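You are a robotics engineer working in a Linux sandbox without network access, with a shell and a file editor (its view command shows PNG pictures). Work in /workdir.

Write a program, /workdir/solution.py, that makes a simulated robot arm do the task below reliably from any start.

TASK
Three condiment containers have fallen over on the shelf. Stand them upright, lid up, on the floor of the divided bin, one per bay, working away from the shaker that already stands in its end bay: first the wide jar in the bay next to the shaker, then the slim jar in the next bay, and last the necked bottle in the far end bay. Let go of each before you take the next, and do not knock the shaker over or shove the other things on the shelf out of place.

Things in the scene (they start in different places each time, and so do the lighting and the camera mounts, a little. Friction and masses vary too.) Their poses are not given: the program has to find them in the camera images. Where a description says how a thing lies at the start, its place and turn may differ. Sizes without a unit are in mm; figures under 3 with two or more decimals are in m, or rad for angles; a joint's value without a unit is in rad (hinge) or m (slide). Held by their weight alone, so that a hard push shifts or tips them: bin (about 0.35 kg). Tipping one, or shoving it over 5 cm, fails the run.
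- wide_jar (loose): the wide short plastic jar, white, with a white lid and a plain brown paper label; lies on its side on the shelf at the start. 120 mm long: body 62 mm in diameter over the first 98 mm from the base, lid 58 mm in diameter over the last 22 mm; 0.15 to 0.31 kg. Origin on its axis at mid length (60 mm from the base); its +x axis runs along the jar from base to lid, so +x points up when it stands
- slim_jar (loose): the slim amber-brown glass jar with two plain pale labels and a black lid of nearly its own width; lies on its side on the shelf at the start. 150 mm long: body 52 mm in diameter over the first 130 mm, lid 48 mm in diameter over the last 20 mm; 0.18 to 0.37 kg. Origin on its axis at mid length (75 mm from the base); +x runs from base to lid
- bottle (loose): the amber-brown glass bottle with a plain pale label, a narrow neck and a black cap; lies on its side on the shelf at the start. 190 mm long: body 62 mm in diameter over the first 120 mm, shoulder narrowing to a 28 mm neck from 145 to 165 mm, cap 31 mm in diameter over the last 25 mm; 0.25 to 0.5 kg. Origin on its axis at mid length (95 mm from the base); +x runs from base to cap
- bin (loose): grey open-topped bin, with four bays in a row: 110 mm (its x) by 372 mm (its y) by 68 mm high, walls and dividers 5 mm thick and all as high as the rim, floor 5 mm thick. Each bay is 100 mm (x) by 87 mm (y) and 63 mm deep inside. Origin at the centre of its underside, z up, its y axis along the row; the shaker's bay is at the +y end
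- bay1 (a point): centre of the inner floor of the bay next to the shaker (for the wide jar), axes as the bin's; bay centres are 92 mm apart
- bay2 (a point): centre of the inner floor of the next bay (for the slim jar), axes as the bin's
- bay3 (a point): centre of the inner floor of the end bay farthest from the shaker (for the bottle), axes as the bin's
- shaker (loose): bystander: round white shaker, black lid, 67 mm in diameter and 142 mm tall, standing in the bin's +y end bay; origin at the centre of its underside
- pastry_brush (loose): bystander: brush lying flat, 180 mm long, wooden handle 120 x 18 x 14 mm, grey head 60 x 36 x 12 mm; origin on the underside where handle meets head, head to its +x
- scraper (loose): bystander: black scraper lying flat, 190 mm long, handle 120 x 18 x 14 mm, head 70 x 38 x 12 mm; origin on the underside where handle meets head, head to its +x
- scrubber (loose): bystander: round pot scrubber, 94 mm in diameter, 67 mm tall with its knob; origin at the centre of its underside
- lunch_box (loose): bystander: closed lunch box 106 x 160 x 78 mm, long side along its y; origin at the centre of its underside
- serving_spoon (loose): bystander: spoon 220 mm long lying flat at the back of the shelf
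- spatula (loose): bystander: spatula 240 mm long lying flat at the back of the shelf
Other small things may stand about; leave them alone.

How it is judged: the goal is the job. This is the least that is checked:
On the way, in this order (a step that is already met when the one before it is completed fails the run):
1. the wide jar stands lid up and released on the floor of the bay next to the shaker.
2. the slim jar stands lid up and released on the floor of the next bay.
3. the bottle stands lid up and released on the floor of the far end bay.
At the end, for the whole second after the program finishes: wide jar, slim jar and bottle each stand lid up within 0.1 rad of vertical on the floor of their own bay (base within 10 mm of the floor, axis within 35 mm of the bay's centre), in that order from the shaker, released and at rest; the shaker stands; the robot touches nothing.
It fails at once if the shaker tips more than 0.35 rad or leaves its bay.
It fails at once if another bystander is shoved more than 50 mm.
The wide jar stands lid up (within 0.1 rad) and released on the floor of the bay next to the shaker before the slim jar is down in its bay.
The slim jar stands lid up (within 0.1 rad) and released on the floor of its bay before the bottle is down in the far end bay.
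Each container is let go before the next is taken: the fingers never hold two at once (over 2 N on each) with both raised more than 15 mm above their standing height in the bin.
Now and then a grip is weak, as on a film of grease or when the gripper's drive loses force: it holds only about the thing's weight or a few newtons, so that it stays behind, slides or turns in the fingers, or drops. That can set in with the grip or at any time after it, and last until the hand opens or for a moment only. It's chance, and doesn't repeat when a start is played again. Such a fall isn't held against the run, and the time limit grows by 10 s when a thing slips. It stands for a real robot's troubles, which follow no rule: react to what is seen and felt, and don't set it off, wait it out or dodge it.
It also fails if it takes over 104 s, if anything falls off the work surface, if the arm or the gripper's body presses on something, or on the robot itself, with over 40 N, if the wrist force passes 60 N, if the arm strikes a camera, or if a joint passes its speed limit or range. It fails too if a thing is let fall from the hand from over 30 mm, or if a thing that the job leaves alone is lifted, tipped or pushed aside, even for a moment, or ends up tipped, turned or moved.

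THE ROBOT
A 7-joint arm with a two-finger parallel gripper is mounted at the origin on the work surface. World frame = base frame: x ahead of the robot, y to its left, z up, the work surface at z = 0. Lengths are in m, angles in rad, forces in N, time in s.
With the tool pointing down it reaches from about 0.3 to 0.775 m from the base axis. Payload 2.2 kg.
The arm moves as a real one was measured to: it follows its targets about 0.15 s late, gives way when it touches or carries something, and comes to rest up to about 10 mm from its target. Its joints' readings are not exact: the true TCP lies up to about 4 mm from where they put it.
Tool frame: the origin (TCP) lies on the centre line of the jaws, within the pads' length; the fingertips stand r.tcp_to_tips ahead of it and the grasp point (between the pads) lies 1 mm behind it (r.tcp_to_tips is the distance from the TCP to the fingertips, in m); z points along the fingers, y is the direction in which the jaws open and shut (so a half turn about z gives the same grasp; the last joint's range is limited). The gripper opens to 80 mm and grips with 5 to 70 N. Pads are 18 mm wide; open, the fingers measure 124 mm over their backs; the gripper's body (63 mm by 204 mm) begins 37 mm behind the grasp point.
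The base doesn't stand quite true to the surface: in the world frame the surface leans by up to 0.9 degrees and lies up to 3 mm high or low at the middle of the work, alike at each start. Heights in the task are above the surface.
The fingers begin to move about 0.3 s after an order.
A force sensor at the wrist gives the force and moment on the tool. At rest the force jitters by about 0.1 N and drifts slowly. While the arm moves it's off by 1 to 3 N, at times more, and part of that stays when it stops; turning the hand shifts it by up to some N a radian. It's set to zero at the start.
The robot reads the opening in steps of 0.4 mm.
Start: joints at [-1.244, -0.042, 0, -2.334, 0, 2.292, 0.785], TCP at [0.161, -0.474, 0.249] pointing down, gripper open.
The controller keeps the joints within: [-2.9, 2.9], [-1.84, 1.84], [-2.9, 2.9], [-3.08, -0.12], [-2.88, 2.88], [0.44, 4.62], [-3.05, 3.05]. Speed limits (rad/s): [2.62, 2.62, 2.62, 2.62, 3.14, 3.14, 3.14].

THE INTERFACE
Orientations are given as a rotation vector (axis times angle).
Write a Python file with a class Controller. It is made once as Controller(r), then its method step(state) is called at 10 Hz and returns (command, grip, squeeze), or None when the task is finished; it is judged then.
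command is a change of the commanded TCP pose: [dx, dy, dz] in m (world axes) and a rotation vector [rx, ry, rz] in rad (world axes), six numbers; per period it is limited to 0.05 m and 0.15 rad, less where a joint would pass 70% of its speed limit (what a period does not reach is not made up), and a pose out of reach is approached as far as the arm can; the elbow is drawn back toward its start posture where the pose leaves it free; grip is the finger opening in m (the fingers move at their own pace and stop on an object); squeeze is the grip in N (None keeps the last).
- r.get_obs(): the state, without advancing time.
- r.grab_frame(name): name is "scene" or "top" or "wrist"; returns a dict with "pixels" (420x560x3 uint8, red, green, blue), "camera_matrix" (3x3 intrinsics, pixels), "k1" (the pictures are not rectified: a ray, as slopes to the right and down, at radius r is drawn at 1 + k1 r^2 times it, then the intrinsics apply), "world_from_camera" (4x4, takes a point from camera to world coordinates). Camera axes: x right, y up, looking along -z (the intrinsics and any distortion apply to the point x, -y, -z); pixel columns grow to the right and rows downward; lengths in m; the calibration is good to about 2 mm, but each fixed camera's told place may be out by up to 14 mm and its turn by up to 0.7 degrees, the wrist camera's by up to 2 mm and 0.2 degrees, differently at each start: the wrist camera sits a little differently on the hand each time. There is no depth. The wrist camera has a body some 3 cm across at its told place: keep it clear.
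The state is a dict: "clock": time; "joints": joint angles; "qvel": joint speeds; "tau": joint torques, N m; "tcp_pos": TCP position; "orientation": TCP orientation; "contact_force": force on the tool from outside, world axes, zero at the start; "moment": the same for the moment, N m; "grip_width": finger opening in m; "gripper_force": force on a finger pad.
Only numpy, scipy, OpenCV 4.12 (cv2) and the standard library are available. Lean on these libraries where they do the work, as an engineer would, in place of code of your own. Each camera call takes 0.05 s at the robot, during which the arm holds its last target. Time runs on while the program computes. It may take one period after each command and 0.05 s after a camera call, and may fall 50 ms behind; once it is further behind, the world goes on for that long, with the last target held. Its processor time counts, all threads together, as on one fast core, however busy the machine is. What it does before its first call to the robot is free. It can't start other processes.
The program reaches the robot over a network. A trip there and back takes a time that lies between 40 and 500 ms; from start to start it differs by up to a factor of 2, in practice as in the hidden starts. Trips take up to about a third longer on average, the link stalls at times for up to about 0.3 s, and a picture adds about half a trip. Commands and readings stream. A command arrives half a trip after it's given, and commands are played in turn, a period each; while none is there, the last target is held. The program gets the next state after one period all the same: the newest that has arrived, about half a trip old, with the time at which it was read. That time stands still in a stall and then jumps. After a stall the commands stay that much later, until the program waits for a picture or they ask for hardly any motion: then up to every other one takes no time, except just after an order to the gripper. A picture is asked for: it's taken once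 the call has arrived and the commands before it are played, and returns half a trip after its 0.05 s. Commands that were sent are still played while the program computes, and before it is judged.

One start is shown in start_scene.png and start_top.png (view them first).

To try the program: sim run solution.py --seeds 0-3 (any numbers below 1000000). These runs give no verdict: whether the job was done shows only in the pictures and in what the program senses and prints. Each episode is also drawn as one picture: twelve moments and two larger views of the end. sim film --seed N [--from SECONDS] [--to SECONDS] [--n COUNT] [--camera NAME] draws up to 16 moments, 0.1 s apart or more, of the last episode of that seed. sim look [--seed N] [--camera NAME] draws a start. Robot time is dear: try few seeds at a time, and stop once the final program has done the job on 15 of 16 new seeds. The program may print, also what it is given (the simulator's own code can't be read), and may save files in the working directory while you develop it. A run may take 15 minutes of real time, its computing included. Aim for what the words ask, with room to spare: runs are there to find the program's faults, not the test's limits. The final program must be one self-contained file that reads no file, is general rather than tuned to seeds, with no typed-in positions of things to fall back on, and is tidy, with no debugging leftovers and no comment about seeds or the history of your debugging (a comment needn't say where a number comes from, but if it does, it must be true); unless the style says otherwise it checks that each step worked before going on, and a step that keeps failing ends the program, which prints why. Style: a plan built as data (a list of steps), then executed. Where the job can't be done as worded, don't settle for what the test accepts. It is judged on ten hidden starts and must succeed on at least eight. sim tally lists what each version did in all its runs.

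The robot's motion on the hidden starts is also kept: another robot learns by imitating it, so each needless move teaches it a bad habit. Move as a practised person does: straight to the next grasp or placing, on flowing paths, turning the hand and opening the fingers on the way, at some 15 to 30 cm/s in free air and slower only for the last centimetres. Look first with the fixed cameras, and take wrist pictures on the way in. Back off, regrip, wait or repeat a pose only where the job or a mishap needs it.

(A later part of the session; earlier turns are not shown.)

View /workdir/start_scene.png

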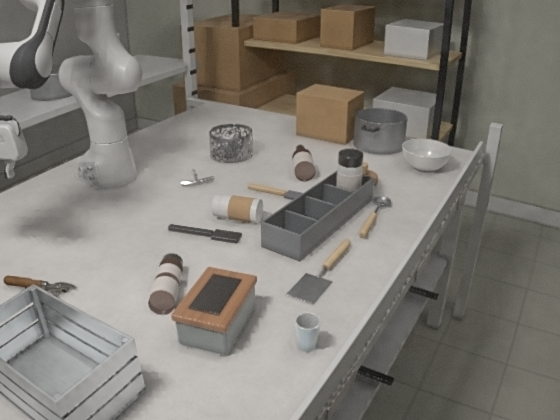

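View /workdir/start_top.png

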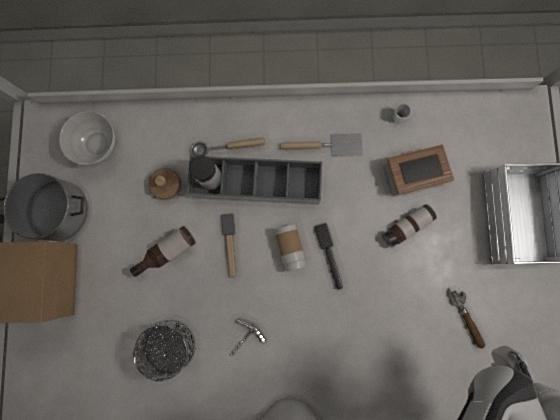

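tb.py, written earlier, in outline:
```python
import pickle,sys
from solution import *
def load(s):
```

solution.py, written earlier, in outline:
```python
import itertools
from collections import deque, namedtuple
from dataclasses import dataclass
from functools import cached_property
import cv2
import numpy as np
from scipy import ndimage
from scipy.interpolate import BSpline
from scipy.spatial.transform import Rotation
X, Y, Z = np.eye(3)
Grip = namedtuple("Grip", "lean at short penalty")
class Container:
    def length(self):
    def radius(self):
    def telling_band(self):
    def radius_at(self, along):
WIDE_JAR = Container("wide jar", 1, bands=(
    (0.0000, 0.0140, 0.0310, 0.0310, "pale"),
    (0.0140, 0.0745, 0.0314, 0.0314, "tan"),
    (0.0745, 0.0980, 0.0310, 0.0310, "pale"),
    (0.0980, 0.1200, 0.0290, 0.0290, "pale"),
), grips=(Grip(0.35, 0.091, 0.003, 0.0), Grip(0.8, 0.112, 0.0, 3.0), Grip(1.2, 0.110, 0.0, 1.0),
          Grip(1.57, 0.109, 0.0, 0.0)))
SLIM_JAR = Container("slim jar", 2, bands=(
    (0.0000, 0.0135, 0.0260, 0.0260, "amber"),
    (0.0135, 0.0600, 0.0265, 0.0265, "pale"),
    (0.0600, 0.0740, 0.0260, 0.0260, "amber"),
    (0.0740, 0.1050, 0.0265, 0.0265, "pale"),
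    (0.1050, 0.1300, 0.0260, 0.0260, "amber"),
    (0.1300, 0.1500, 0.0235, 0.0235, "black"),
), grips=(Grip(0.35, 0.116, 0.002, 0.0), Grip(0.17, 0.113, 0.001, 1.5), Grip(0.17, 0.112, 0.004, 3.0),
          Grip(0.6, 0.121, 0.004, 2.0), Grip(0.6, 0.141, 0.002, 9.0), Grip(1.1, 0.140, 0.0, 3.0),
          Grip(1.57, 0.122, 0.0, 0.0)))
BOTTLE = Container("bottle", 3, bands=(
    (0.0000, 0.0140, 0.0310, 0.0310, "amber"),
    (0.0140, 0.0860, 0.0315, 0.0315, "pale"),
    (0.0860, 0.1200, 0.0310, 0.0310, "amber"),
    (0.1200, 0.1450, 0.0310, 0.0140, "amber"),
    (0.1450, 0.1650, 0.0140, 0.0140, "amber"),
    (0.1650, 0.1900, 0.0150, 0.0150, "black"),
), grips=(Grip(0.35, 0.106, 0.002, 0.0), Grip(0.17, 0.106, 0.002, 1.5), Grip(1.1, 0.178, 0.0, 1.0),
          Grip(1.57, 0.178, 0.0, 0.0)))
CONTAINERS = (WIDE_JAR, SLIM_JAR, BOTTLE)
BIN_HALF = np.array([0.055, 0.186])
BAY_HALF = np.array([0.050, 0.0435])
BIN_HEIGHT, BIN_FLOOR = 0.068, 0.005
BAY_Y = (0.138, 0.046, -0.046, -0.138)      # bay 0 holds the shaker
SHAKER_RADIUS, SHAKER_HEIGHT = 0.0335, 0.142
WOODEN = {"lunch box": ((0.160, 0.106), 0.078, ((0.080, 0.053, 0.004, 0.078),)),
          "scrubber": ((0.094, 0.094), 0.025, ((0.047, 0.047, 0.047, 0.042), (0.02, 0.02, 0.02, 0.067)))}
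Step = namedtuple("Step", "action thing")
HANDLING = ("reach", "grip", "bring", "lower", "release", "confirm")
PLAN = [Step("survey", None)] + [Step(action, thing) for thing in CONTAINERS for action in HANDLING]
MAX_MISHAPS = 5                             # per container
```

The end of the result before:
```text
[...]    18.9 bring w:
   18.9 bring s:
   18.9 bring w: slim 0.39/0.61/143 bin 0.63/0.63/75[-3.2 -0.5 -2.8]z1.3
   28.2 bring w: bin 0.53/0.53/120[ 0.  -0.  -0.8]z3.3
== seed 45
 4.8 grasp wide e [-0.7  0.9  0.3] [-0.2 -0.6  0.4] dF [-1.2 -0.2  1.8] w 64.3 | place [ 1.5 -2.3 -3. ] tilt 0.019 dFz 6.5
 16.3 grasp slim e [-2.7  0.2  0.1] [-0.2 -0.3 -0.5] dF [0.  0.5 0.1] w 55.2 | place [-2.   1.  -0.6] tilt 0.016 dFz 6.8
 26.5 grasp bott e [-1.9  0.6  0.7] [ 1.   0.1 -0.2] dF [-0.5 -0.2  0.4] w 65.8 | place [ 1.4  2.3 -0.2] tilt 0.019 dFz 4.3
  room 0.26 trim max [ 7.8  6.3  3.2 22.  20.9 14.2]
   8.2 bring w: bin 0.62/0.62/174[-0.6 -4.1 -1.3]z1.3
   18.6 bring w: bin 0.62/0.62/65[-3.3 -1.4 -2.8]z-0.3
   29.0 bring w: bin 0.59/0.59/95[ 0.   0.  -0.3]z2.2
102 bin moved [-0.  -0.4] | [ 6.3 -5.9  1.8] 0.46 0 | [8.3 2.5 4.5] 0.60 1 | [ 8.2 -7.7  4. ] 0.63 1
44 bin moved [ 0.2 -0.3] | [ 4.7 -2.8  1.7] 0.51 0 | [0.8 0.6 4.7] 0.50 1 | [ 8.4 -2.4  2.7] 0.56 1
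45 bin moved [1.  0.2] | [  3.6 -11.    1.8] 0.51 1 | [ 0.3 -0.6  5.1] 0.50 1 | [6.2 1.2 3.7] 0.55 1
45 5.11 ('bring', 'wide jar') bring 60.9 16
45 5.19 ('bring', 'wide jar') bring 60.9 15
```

```bash
cd /workdir && cat > tb2.py <<'E'
import pickle,sys,itertools
from solution import *
import solution
from tb import load,T
np.set_printoptions(precision=1,suppress=True,linewidth=220)
def build():
  D=[]
  for s in (1,2,3,4,5,6,7,8,9,12,16,22,40,41,42,43,44,45,102):
    log,fr=pickle.load(open(f'data/r{s}.pkl','rb'));t0=View(fr[0]);t1=View(log[-1]['end']['top']);b0=find_bin(t0).pose
    c=Controller(None);c.bin=b0;truth={};kin={}
    for th in CONTAINERS:
        f=fit_container(th,axis_frame(bay_floor(b0,th.bay),Z),[t1],(.008,.008,.0003,.001,.001,.001),hides=c.behind_bin)
        truth[th]=(carry(np.linalg.inv(b0),f.pose[:3,3])-[0,BAY_Y[th.bay],.005])[:2],f.score
        g=[l for l in log if l['act']==('release',th.name)][3]
        kin[th]=(frame(Rotation.from_rotvec(g['orientation']).as_matrix(),g['tcp_pos'])@g['held'])[:3,3]
    _,out=load(s);views={}
    for f,cc,v,x in out:
        if f['act'][0]=='bring':
            th=T[f['act'][1]];cc.bin=f['bin'];cc.refit_bin(v);views[th.name]=(v,f['bin'],x[1])
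    anchored=b0.copy();anchored[:3,3]+=fr[4]['shift']['top']
    D.append((s,anchored,[(th.bay,truth[th],kin[th],*views[th.name]) for th in CONTAINERS]))
  return D
if __name__=='__main__':
  D=build();pickle.dump(D,open('data/bins.pkl','wb'))
  for s,a,rows in D:
    print(s,'anch z%.1f'%(a[2,3]*1000),*['| true %s %.2f pred %s z%.1f'%(t[0]*1000,t[1],(carry(np.linalg.inv(b),k)-[0,BAY_Y[bay],.005])*1000,b[2,3]*1000) for bay,t,k,v,b0,b in rows])
E
python3 tb2.py
```

```bash
cd /workdir && cat > ov.py <<'E'
import pickle,sys
from solution import *
D=pickle.load(open('data/bins.pkl','rb'));ims=[]
for s in (44,45):
    log,fr=pickle.load(open(f'data/r{s}.pkl','rb'))
    for f in fr[3:]:
        b=[x for x in f['fits'] if x[0]=='bin']
        if b:
            v=View(f);im=cv2.resize(np.clip(f['pixels'][...,::-1]*1.7,0,255).astype(np.uint8),None,fx=2,fy=2,interpolation=cv2.INTER_CUBIC)
            e=bin_edges(carry(np.linalg.inv(b[-1][1]),v.eye))
            for p in v.project(carry(b[-1][1],e.points))[::2]*2+.5:
                if abs(p).max()<5000: cv2.circle(im,tuple(np.round(p*16).astype(int)),24,(0,255,255),-1,cv2.LINE_AA,4)
            ims.append(im[140:,520:])
cv2.imwrite('m.png',np.vstack([np.hstack(ims[:3]),np.hstack(ims[3:6])]))
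E
python3 ov.py
```

View /workdir/m.png

```text
Traceback (most recent call last):
  File "/workdir/tb2.py", line 24, in <module>
    D=build();pickle.dump(D,open('data/bins.pkl','wb'))
  File "/workdir/tb2.py", line 9, in build
    log,fr=pickle.load(open(f'data/r{s}.pkl','rb'));t0=View(fr[0]);t1=View(log[-1]['end']['top']);b0=find_bin(t0).pose
                                                                           ~~~~~~~^^^^^^^
KeyError: 'end'
```

```text
Traceback (most recent call last):
  File "/workdir/ov.py", line 3, in <module>
    D=pickle.load(open('data/bins.pkl','rb'));ims=[]
                  ~~~~^^^^^^^^^^^^^^^^^^^^^^
FileNotFoundError: [Errno 2] No such file or directory: 'data/bins.pkl'
```

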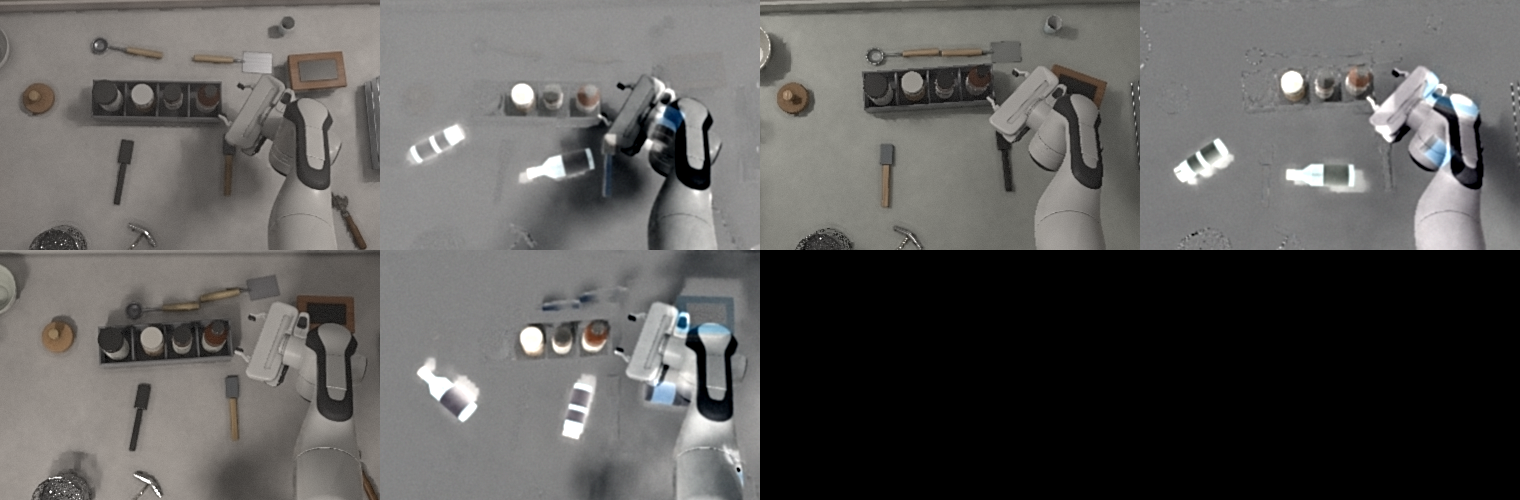

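```bash
cd /workdir && sed -i 's/(1,2,3,4,5,6,7,8,9,12,16,22,40/(1,2,4,5,6,7,8,9,40/' tb2.py && python3 tb2.py && python3 ov.py
```

View /workdir/m.png

```text
1 anch z3.8 | true [-0.5  3.3] 0.54 pred [-0.6  6.2 -3.3] z4.7 | true [ 5.6 -9.1] 0.53 pred [ 3.8  1.7 -0.1] z2.7 | true [ 5.9 -2.3] 0.57 pred [ 3.2  1.3 -3. ] z6.0
2 anch z1.2 | true [ 2.1 -6.2] 0.59 pred [1.8 3.2 0.6] z-0.3 | true [10.  -4.2] 0.49 pred [3.4 2.1 2.2] z-1.3 | true [ 9.5 -8.4] 0.60 pred [3.  1.9 2.9] z-0.9
4 anch z0.2 | true [-8.3  5.5] 0.61 pred [-4.4  7.9 -0.3] z1.9 | true [11.9  0. ] 0.48 pred [2.2 4.  4.9] z-2.6 | true [  8.4 -11. ] 0.56 pred [ 4.5 -1.5  1.7] z1.7
5 anch z1.6 | true [-1.8 -7.1] 0.55 pred [-4.2  3.  -0.6] z2.6 | true [ 9.5 -3. ] 0.46 pred [1.8 2.8 0.6] z2.6 | true [  1.6 -13.6] 0.54 pred [ 4.3  0.9 -0.7] z4.0
6 anch z3.8 | true [ 5.4 -2. ] 0.56 pred [ 1.2  0.7 -1.6] z3.2 | true [11.8 -3.4] 0.56 pred [ 2.   1.6 -0.7] z3.6 | true [ 6.5 -3.8] 0.54 pred [ 3.8  1.7 -4.9] z8.5
7 anch z1.2 | true [ 8.7 -8.6] 0.62 pred [0.9 1.8 0.3] z0.6 | true [10.3  6.1] 0.45 pred [3.1 3.4 2.8] z0.6 | true [ 8.  -9.4] 0.49 pred [5.5 0.8 0.7] z1.9
8 anch z2.6 | true [12.4 -0.4] 0.53 pred [-2.1  2.6  0.4] z2.3 | true [11.1 -5.9] 0.50 pred [3.9 1.9 1.8] z1.1 | true [ 7.2 -1.7] 0.50 pred [ 3.4  1.4 -3.6] z6.9
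9 anch z2.6 | true [ 3.3 -5.1] 0.58 pred [ 2.2  0.9 -2.6] z3.9 | true [ 6.8 -4.7] 0.48 pred [ 1.7  2.4 -3.4] z6.9 | true [ 9.6 -7.7] 0.57 pred [5.7 0.3 0.5] z3.5
40 anch z-2.3 | true [ 6.5 -8.9] 0.53 pred [1.5 2.1 0.2] z0.0 | true [9.3 1.4] 0.45 pred [1.9 4.1 0.8] z1.2 | true [7.1 3.9] 0.47 pred [-0.4  4.  -0. ] z2.6
41 anch z2.8 | true [3.6 1. ] 0.49 pred [-3.   0.9 -0. ] z3.2 | true [ 9.6 -6. ] 0.36 pred [2.3 2.9 0.3] z4.4 | true [10.   0.7] 0.50 pred [3.1 4.  0.4] z4.9
42 anch z1.7 | true [ 3.6 -1. ] 0.48 pred [-1.4  4.  -1.3] z2.1 | true [ 3.1 -9.4] 0.41 pred [ 3.5  0.8 -0. ] z3.0 | true [ -4.8 -10.6] 0.43 pred [1.6 2.  2.7] z4.1
43 anch z-0.3 | true [6.8 0.4] 0.57 pred [-0.4  2.5  1.9] z0.3 | true [11.1 -3.8] 0.46 pred [ 4.6  1.9 -1.2] z5.0 | true [10.4 -7.4] 0.58 pred [2.6 1.9 1.2] z3.7
44 anch z1.1 | true [ 4.3 -4. ] 0.57 pred [-0.   0.6  1. ] z0.2 | true [ 6.9 -3. ] 0.49 pred [1.3 3.8 1.9] z1.3 | true [ 8.  -4.1] 0.55 pred [3.7 2.2 0.5] z3.3
45 anch z1.5 | true [  4.  -11.4] 0.53 pred [ 2.2  1.8 -1.8] z1.3 | true [ 3.4 -1.6] 0.47 pred [1.3 2.5 2.3] z-0.3 | true [ 8. -0.] 0.58 pred [1.7 2.2 0.1] z2.2
102 anch z-1.0 | true [ 4.9 -7.6] 0.53 pred [ 1.5  0.8 -0.4] z1.2 | true [7.4 0.4] 0.47 pred [0.2 3.5 1.7] z1.2 | true [ 8.7 -9.7] 0.52 pred [2.2 2.7 0.7] z2.9
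```

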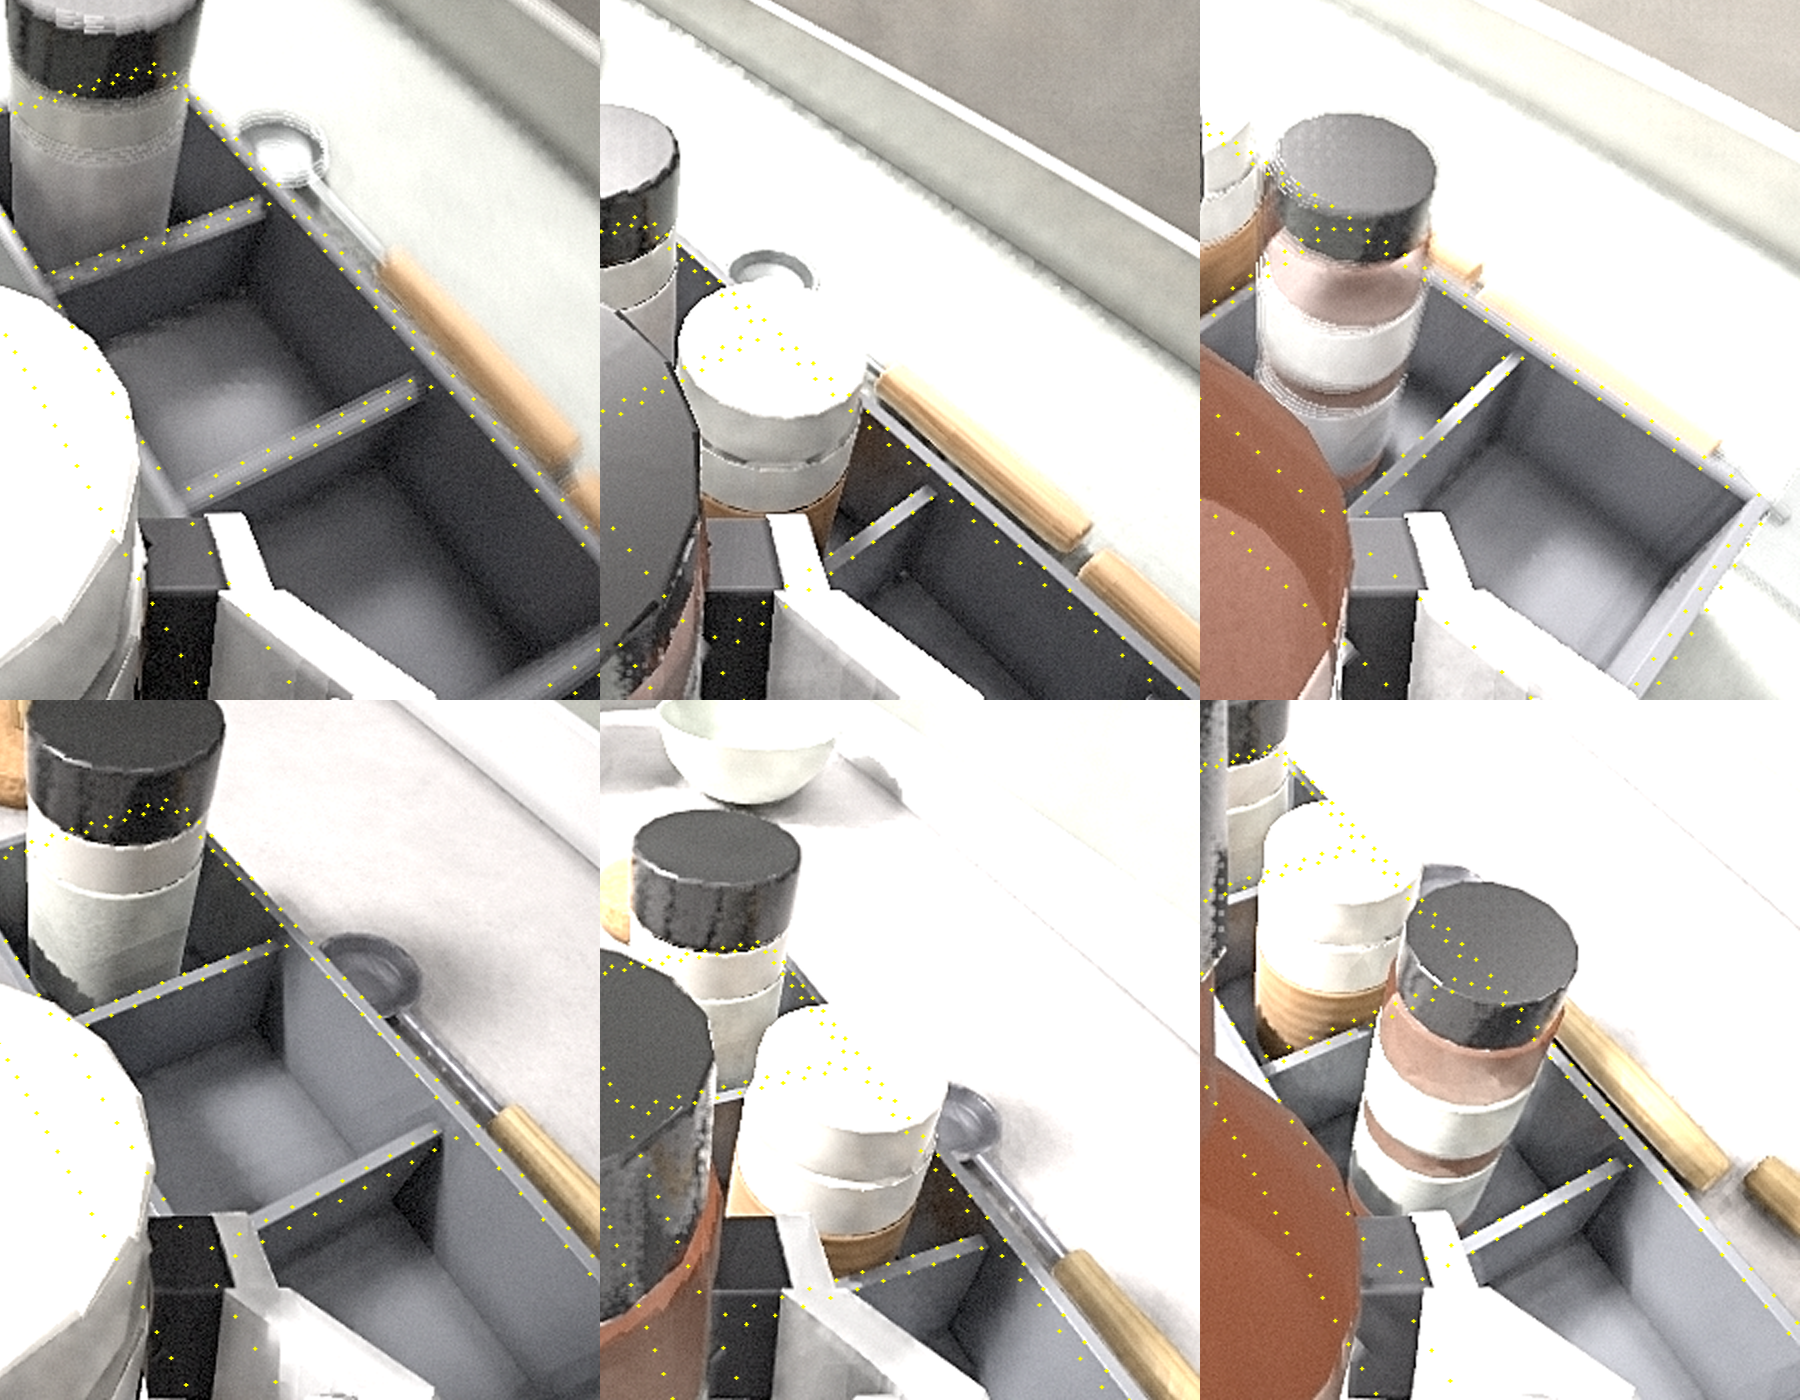

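```bash
cd /workdir && cat > tb3.py <<'E'
import pickle,sys,itertools
from solution import *
np.set_printoptions(precision=1,suppress=True,linewidth=220)
T={c.name:c for c in CONTAINERS}
for s in (3,8,30,34,42,44):
    log,fr=pickle.load(open(f'data/r{s}.pkl','rb'))
    l=log[0];mount=np.linalg.inv(frame(Rotation.from_rotvec(l['orientation']).as_matrix(),l['tcp_pos']))@fr[2]['world_from_camera']
    for i,f in enumerate(fr):
        if i>2 and f['act'][0]=='bring' and f['name']=='scene':
            th=T[f['act'][1]];o=[]
            for g in (fr[i-1],fr[i+1]):
                c=Controller(None);v=View(g);tool=v.pose@np.linalg.inv(mount)
                for side in (-1,1): v.cover(carry(tool,finger_corners(g['width']-.004,side)))
                c.poses={T[n]:p for n,p in g['poses'].items()};c.poses[th]=tool@g['held'];c.placed={t for t in CONTAINERS if t.bay<th.bay};c.bin=g['bin'];c.refit_bin(v)
                ft=fit_edges(bin_edges,g['bin'],[v],(.005,.005,.001,.002,.002,.008));o.append('%s %.2f %d'%(bay_floor(ft.pose,th.bay)*1000,ft.score,ft.seen))
            print(s,th.name,*o,sep=' | ')
print('confirm view minus kinematic')
R={}
for s in (1,2,4,5,6,7,8,9,40,41,42,43,44,45,102):
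    log,fr=pickle.load(open(f'data/r{s}.pkl','rb'))
    for i,f in enumerate(fr):
        if f['act'][0]=='confirm' and f['name']=='wrist':
            th=T[f['act'][1]];g=[l for l in log if l['act']==('release',th.name)][3]
            k=(frame(Rotation.from_rotvec(g['orientation']).as_matrix(),g['tcp_pos'])@g['held'])[:3,3]
            c=Controller(None);c.bin=f['bin'];ft=fit_container(th,axis_frame(k,Z),[View(f)],(.008,.008,.003,.003,.003,.01),hides=c.behind_bin)
            R.setdefault(th.name,[]).append((ft.pose[:3,3]-k)*1000)
for k,v in R.items(): print(k,np.mean(v,0),np.std(v,0))
E
python3 tb3.py
```

```text
3 | slim jar | [ 687.1 -112.7    6.6] 0.63 217 | [ 686.7 -113.1    7.2] 0.76 154
8 | wide jar | [626.4  57.6   7.7] 0.81 66 | [626.1  56.8   7.5] 0.90 49
30 | slim jar | [648.3 -80.    6.7] 0.67 114 | [647.6 -80.    7. ] 0.86 91
30 | bottle | [ 644.3 -173.3    8.1] 0.78 97 | [ 644.7 -174.7    7.6] 0.88 70
34 | bottle | [ 649.9 -144.5    6.1] 0.81 106 | [ 649.1 -144.2    7.2] 0.79 94
42 | bottle | [ 627.1 -194.6    8. ] 0.77 120 | [ 626.2 -194.4    9.2] 0.71 107
44 | slim jar | [679.1 -20.7   6.7] 0.51 114 | [673.8 -20.9   6.3] 0.63 74
confirm view minus kinematic
wide jar [ 1.3 -3.7  0.5] [2.5 3.4 0.8]
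slim jar [ 0.7 -0.5 -0.4] [1.3 1.6 0.6]
bottle [-0.7 -4.1 -0.6] [1.9 4.5 1.5]
```

```bash
cd /workdir && cat > tb4.py <<'E'
import pickle,sys,itertools
from solution import *
np.set_printoptions(precision=1,suppress=True,linewidth=220)
T={c.name:c for c in CONTAINERS};D=pickle.load(open('data/bins.pkl','rb'))
for j,th in enumerate(CONTAINERS):
  for s,a,rows in D:
    log,fr=pickle.load(open(f'data/r{s}.pkl','rb'));bay,t,k,v,b0,b=rows[j]
    f=[f for f in fr if f['act']==('confirm',th.name)][0];G=[l for l in log if l['act']==('release',th.name)]
    c=Controller(None);c.bin=f['bin'];ft=fit_container(th,axis_frame(k,Z),[View(f)],(.008,.008,.003,.003,.003,.01),hides=c.behind_bin)
    P=np.array([l['tcp_pos'] for l in G]);W=np.array([l['grip_width'] for l in G]);io=np.argmax(W>W[0]+.004);F=np.array([l['contact_force'] for l in G])
    pred=(carry(np.linalg.inv(b),k)-[0,BAY_Y[bay],.005])[:2]
    print(th.name[:4],'%3d'%s,'wrist-kin',(ft.pose[:3,3]-k)*1000,'%.2f'%ft.score,'top-pred',(t[0]-pred)*1000,'hand at open',(P[io]-P[3])*1000,'F before',F[io-2],'after',F[min(io+1,len(F)-1)])
E
python3 tb4.py
```

```text
wide   1 wrist-kin [-0.7 -0.6 -0.6] 0.68 top-pred [ 0.1 -2.9] hand at open [ 0.3 -0.4 -1.5] F before [-2.5  0.4  4.3] after [-1.3 -0.   0.4]
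wide   2 wrist-kin [ 1.2 -6.  -0.2] 0.70 top-pred [ 0.3 -9.4] hand at open [-0.5 -0.1 -2.9] F before [-2.2  0.6  4.8] after [-0.8  0.9 -0.4]
wide   4 wrist-kin [ 0.1  0.1 -0.5] 0.66 top-pred [-4.  -2.5] hand at open [-0.1 -0.1 -0.3] F before [0.9 0.9 1.9] after [1.4 0.1 0.2]
wide   5 wrist-kin [ 0.8 -8.2  0.5] 0.75 top-pred [  2.4 -10.1] hand at open [ 0.3 -1.  -3.3] F before [-2.2 -2.8  1.5] after [-0.2 -2.6 -2.1]
wide   6 wrist-kin [ 1.8 -0.2 -0.2] 0.71 top-pred [ 4.1 -2.7] hand at open [-0.  -0.2 -1.6] F before [-2.3 -0.6  3.7] after [-1.8 -1.3 -0.7]
wide   7 wrist-kin [ 3.2 -7.9  0.3] 0.69 top-pred [  7.8 -10.3] hand at open [-0.6 -0.7 -5.7] F before [-3.5 -0.3  5.7] after [-2.3 -0.3 -0.9]
wide   8 wrist-kin [ 9.9  1.1 -1. ] 0.72 top-pred [14.6 -3. ] hand at open [ 0.8 -0.8 -3.2] F before [0.5 0.9 4.9] after [ 2.4  1.4 -0.2]
wide   9 wrist-kin [-1.  -3.2  0.8] 0.75 top-pred [ 1.1 -6. ] hand at open [-0.3 -0.3 -1.4] F before [-3.6  0.8  5.2] after [-2.4  0.6  0.1]
wide  40 wrist-kin [  0.7 -10.7   1.6] 0.67 top-pred [  5. -11.] hand at open [-0.5 -0.4 -2.8] F before [-2.2 -0.6  5.2] after [-0.2 -0.9 -1.6]
wide  41 wrist-kin [ 0.6 -2.7  1. ] 0.63 top-pred [6.6 0.1] hand at open [ 0.2 -0.1 -1.4] F before [-1.  -0.7  2.9] after [0.1 0.3 0.1]
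wide  42 wrist-kin [ 0.6 -1.2  0.4] 0.66 top-pred [ 5. -5.] hand at open [ 0.2 -0.6 -2. ] F before [-2.   0.8  5.2] after [-1.4  0.6  0.9]
wide  43 wrist-kin [ 1.2 -2.2  1.7] 0.65 top-pred [ 7.2 -2.2] hand at open [ 0.3 -0.  -2.7] F before [-2.  -0.8  5.7] after [-0.4  0.3 -0.2]
wide  44 wrist-kin [-0.3 -4.8  1.7] 0.59 top-pred [ 4.4 -4.5] hand at open [ 0.3 -0.2 -0.7] F before [-3.  -1.1  2.4] after [-1.  -1.5 -1.1]
wide  45 wrist-kin [ 0.8 -6.4  0. ] 0.70 top-pred [  1.8 -13.2] hand at open [-0.  -0.3 -1. ] F before [-3.3  0.1  3.9] after [-1.3 -0.8  0. ]
wide 102 wrist-kin [ 0.1 -3.3  1.4] 0.57 top-pred [ 3.4 -8.4] hand at open [ 0.2 -0.1 -3.3] F before [-1.3 -1.1  5.5] after [-0.1 -0.4 -0.6]
slim   1 wrist-kin [-1.3  0.3 -1. ] 0.70 top-pred [  1.7 -10.8] hand at open [ 0.7  0.4 -1.1] F before [-2.4  0.5  3.5] after [-1.9  0.5  0.4]
slim   2 wrist-kin [ 0.6 -2.   0.2] 0.71 top-pred [ 6.6 -6.4] hand at open [-0.1 -0.1 -0.6] F before [-1.5  0.3  3. ] after [-0.7  0.5  0.3]
slim   4 wrist-kin [ 2.  -1.4 -0.5] 0.73 top-pred [ 9.7 -4. ] hand at open [-0.3 -1.1 -4.8] F before [ 0.6 -0.   4.5] after [ 1.9  0.2 -1.1]
slim   5 wrist-kin [ 2.5 -1.1 -0.6] 0.69 top-pred [ 7.8 -5.8] hand at open [ 0.  -0.6 -3.5] F before [-1.8 -3.1  2.6] after [-0.7 -2.4 -2.7]
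slim   6 wrist-kin [ 0.6 -1.  -0.3] 0.80 top-pred [ 9.8 -5.1] hand at open [ 0.1 -0.4 -1.4] F before [-2.5 -0.4  3.1] after [-1.4  0.  -0.6]
slim   7 wrist-kin [ 2.4  4.5 -1.4] 0.72 top-pred [7.2 2.7] hand at open [-0.7 -0.8 -4.4] F before [-2.7 -0.6  4.8] after [-1.9 -0.4 -1.5]
slim   8 wrist-kin [ 0.2 -0.2 -0.1] 0.73 top-pred [ 7.3 -7.7] hand at open [ 0.5 -0.4 -2.1] F before [1.3 0.8 4.9] after [ 2.2  0.9 -0.4]
slim   9 wrist-kin [ 1.6 -2.2  0.2] 0.71 top-pred [ 5.1 -7.2] hand at open [ 0.3 -0.2 -3.5] F before [-2.7  0.5  3.7] after [-1.8  1.4  0. ]
slim  40 wrist-kin [-0.4 -0.8  0.4] 0.70 top-pred [ 7.4 -2.7] hand at open [ 0.1 -0.8 -2.9] F before [-2.  -0.5  5.4] after [-0.2 -0.6 -1. ]
slim  41 wrist-kin [ 1.6 -1.2 -0.8] 0.69 top-pred [ 7.4 -8.8] hand at open [-0.2 -0.4 -3.2] F before [-0.7 -0.8  3.9] after [ 0.5  0.7 -0.9]
slim  42 wrist-kin [ 0.3 -0.5 -0.8] 0.72 top-pred [ -0.3 -10.2] hand at open [ 1.4  0.2 -3.1] F before [-1.   1.1  7.2] after [ 0.4  1.7 -0.1]
slim  43 wrist-kin [-0.1 -1.5  0.3] 0.69 top-pred [ 6.6 -5.7] hand at open [-0.9 -0.  -4.6] F before [-1.9  1.1  6.6] after [-0.3  0.3 -0.6]
slim  44 wrist-kin [-2.2 -1.6  0.5] 0.60 top-pred [ 5.5 -6.8] hand at open [ 0.5 -0.2 -2.1] F before [-2.4 -1.   2.1] after [-1.6 -0.8 -1.3]
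slim  45 wrist-kin [ 0.1  0.7 -0.9] 0.80 top-pred [ 2.1 -4.1] hand at open [ 0.5 -0.8 -3.2] F before [-2.8 -0.   2.1] after [-1.6  0.2 -0.6]
slim 102 wrist-kin [ 2.2  0.1 -0.8] 0.79 top-pred [ 7.2 -3.1] hand at open [ 0.  -0.2 -0.8] F before [-0.8  0.2  2.5] after [-0.1  0.4 -0.6]
bott   1 wrist-kin [-0.6  2.2 -1. ] 0.78 top-pred [ 2.7 -3.6] hand at open [ 0.2 -0.4 -0.5] F before [-2.7  1.5  2.2] after [-1.6  1.2  0.5]
bott   2 wrist-kin [ 1.3 -3.8 -0.3] 0.76 top-pred [  6.4 -10.4] hand at open [-0.5 -0.5 -2.8] F before [-1.6  0.6  4.2] after [-1.2  0.4 -0.3]
bott   4 wrist-kin [ -1.2 -10.1  -1.3] 0.71 top-pred [ 3.9 -9.5] hand at open [-0.2  0.2 -5.3] F before [ 1.9 -0.3  0.3] after [ 1.4 -0.8 -0.7]
bott   5 wrist-kin [ -3.9 -11.6  -0.7] 0.77 top-pred [ -2.7 -14.5] hand at open [-0.3 -0.5 -2.8] F before [-2.3 -2.   1.6] after [-0.7 -2.2 -3.1]
bott   6 wrist-kin [ 0.4 -0.1 -0.7] 0.76 top-pred [ 2.7 -5.5] hand at open [ 0.5 -0.3 -0.7] F before [-2.8 -0.2  1. ] after [-0.7  0.4 -1. ]
bott   7 wrist-kin [ 1.7 -8.3 -0.9] 0.72 top-pred [  2.5 -10.2] hand at open [-0.6 -0.4 -3.9] F before [-3.1  0.4  4.9] after [-1.6 -0.3 -1.3]
bott   8 wrist-kin [ 0.8  2.2 -0.6] 0.74 top-pred [ 3.8 -3.1] hand at open [ 0.1 -0.6 -1.1] F before [0.9 0.6 2.5] after [2.2 0.6 0.5]
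bott   9 wrist-kin [-1.5 -5.   0.1] 0.76 top-pred [ 3.9 -8. ] hand at open [ 0.2 -0.1 -0.2] F before [-2.6  1.   1.6] after [-1.4  0.4  0.2]
bott  40 wrist-kin [-1.2 -2.7  3. ] 0.59 top-pred [ 7.5 -0.2] hand at open [ 0.  -0.3 -3. ] F before [-1.7 -0.6  3.8] after [-0.   0.  -0.5]
bott  41 wrist-kin [-0.3  1.3 -1.2] 0.75 top-pred [ 6.9 -3.3] hand at open [ 0.1 -0.5 -1.2] F before [-0.6  0.1  3.1] after [ 0.  -0.1 -0.5]
bott  42 wrist-kin [ -5.9 -10.4  -4.2] 0.77 top-pred [ -6.4 -12.6] hand at open [ 0.2 -0.5 -1.4] F before [-1.   1.8  5.4] after [0.9 1.3 0.3]
bott  43 wrist-kin [ 1.3 -5.9 -0.5] 0.74 top-pred [ 7.7 -9.3] hand at open [ 0.6 -0.7 -2.1] F before [-1.1  0.5  3.7] after [-0.2  0.5 -0.2]
bott  44 wrist-kin [-0.3 -3.7  1.5] 0.45 top-pred [ 4.3 -6.3] hand at open [-0.5 -0.4 -4.4] F before [-3.2 -0.7  3.6] after [-1.3 -0.4 -1.6]
bott  45 wrist-kin [-0.4  0.6 -1. ] 0.79 top-pred [ 6.3 -2.3] hand at open [ 0.3 -0.1 -0.5] F before [-2.1 -0.1  1. ] after [-1.1 -0.5 -0.1]
bott 102 wrist-kin [-1.1 -6.3 -1. ] 0.77 top-pred [  6.5 -12.4] hand at open [ 0.2 -0.4 -2.3] F before [-1.2  0.5  2.6] after [ 0.   0.3 -0.9]
```

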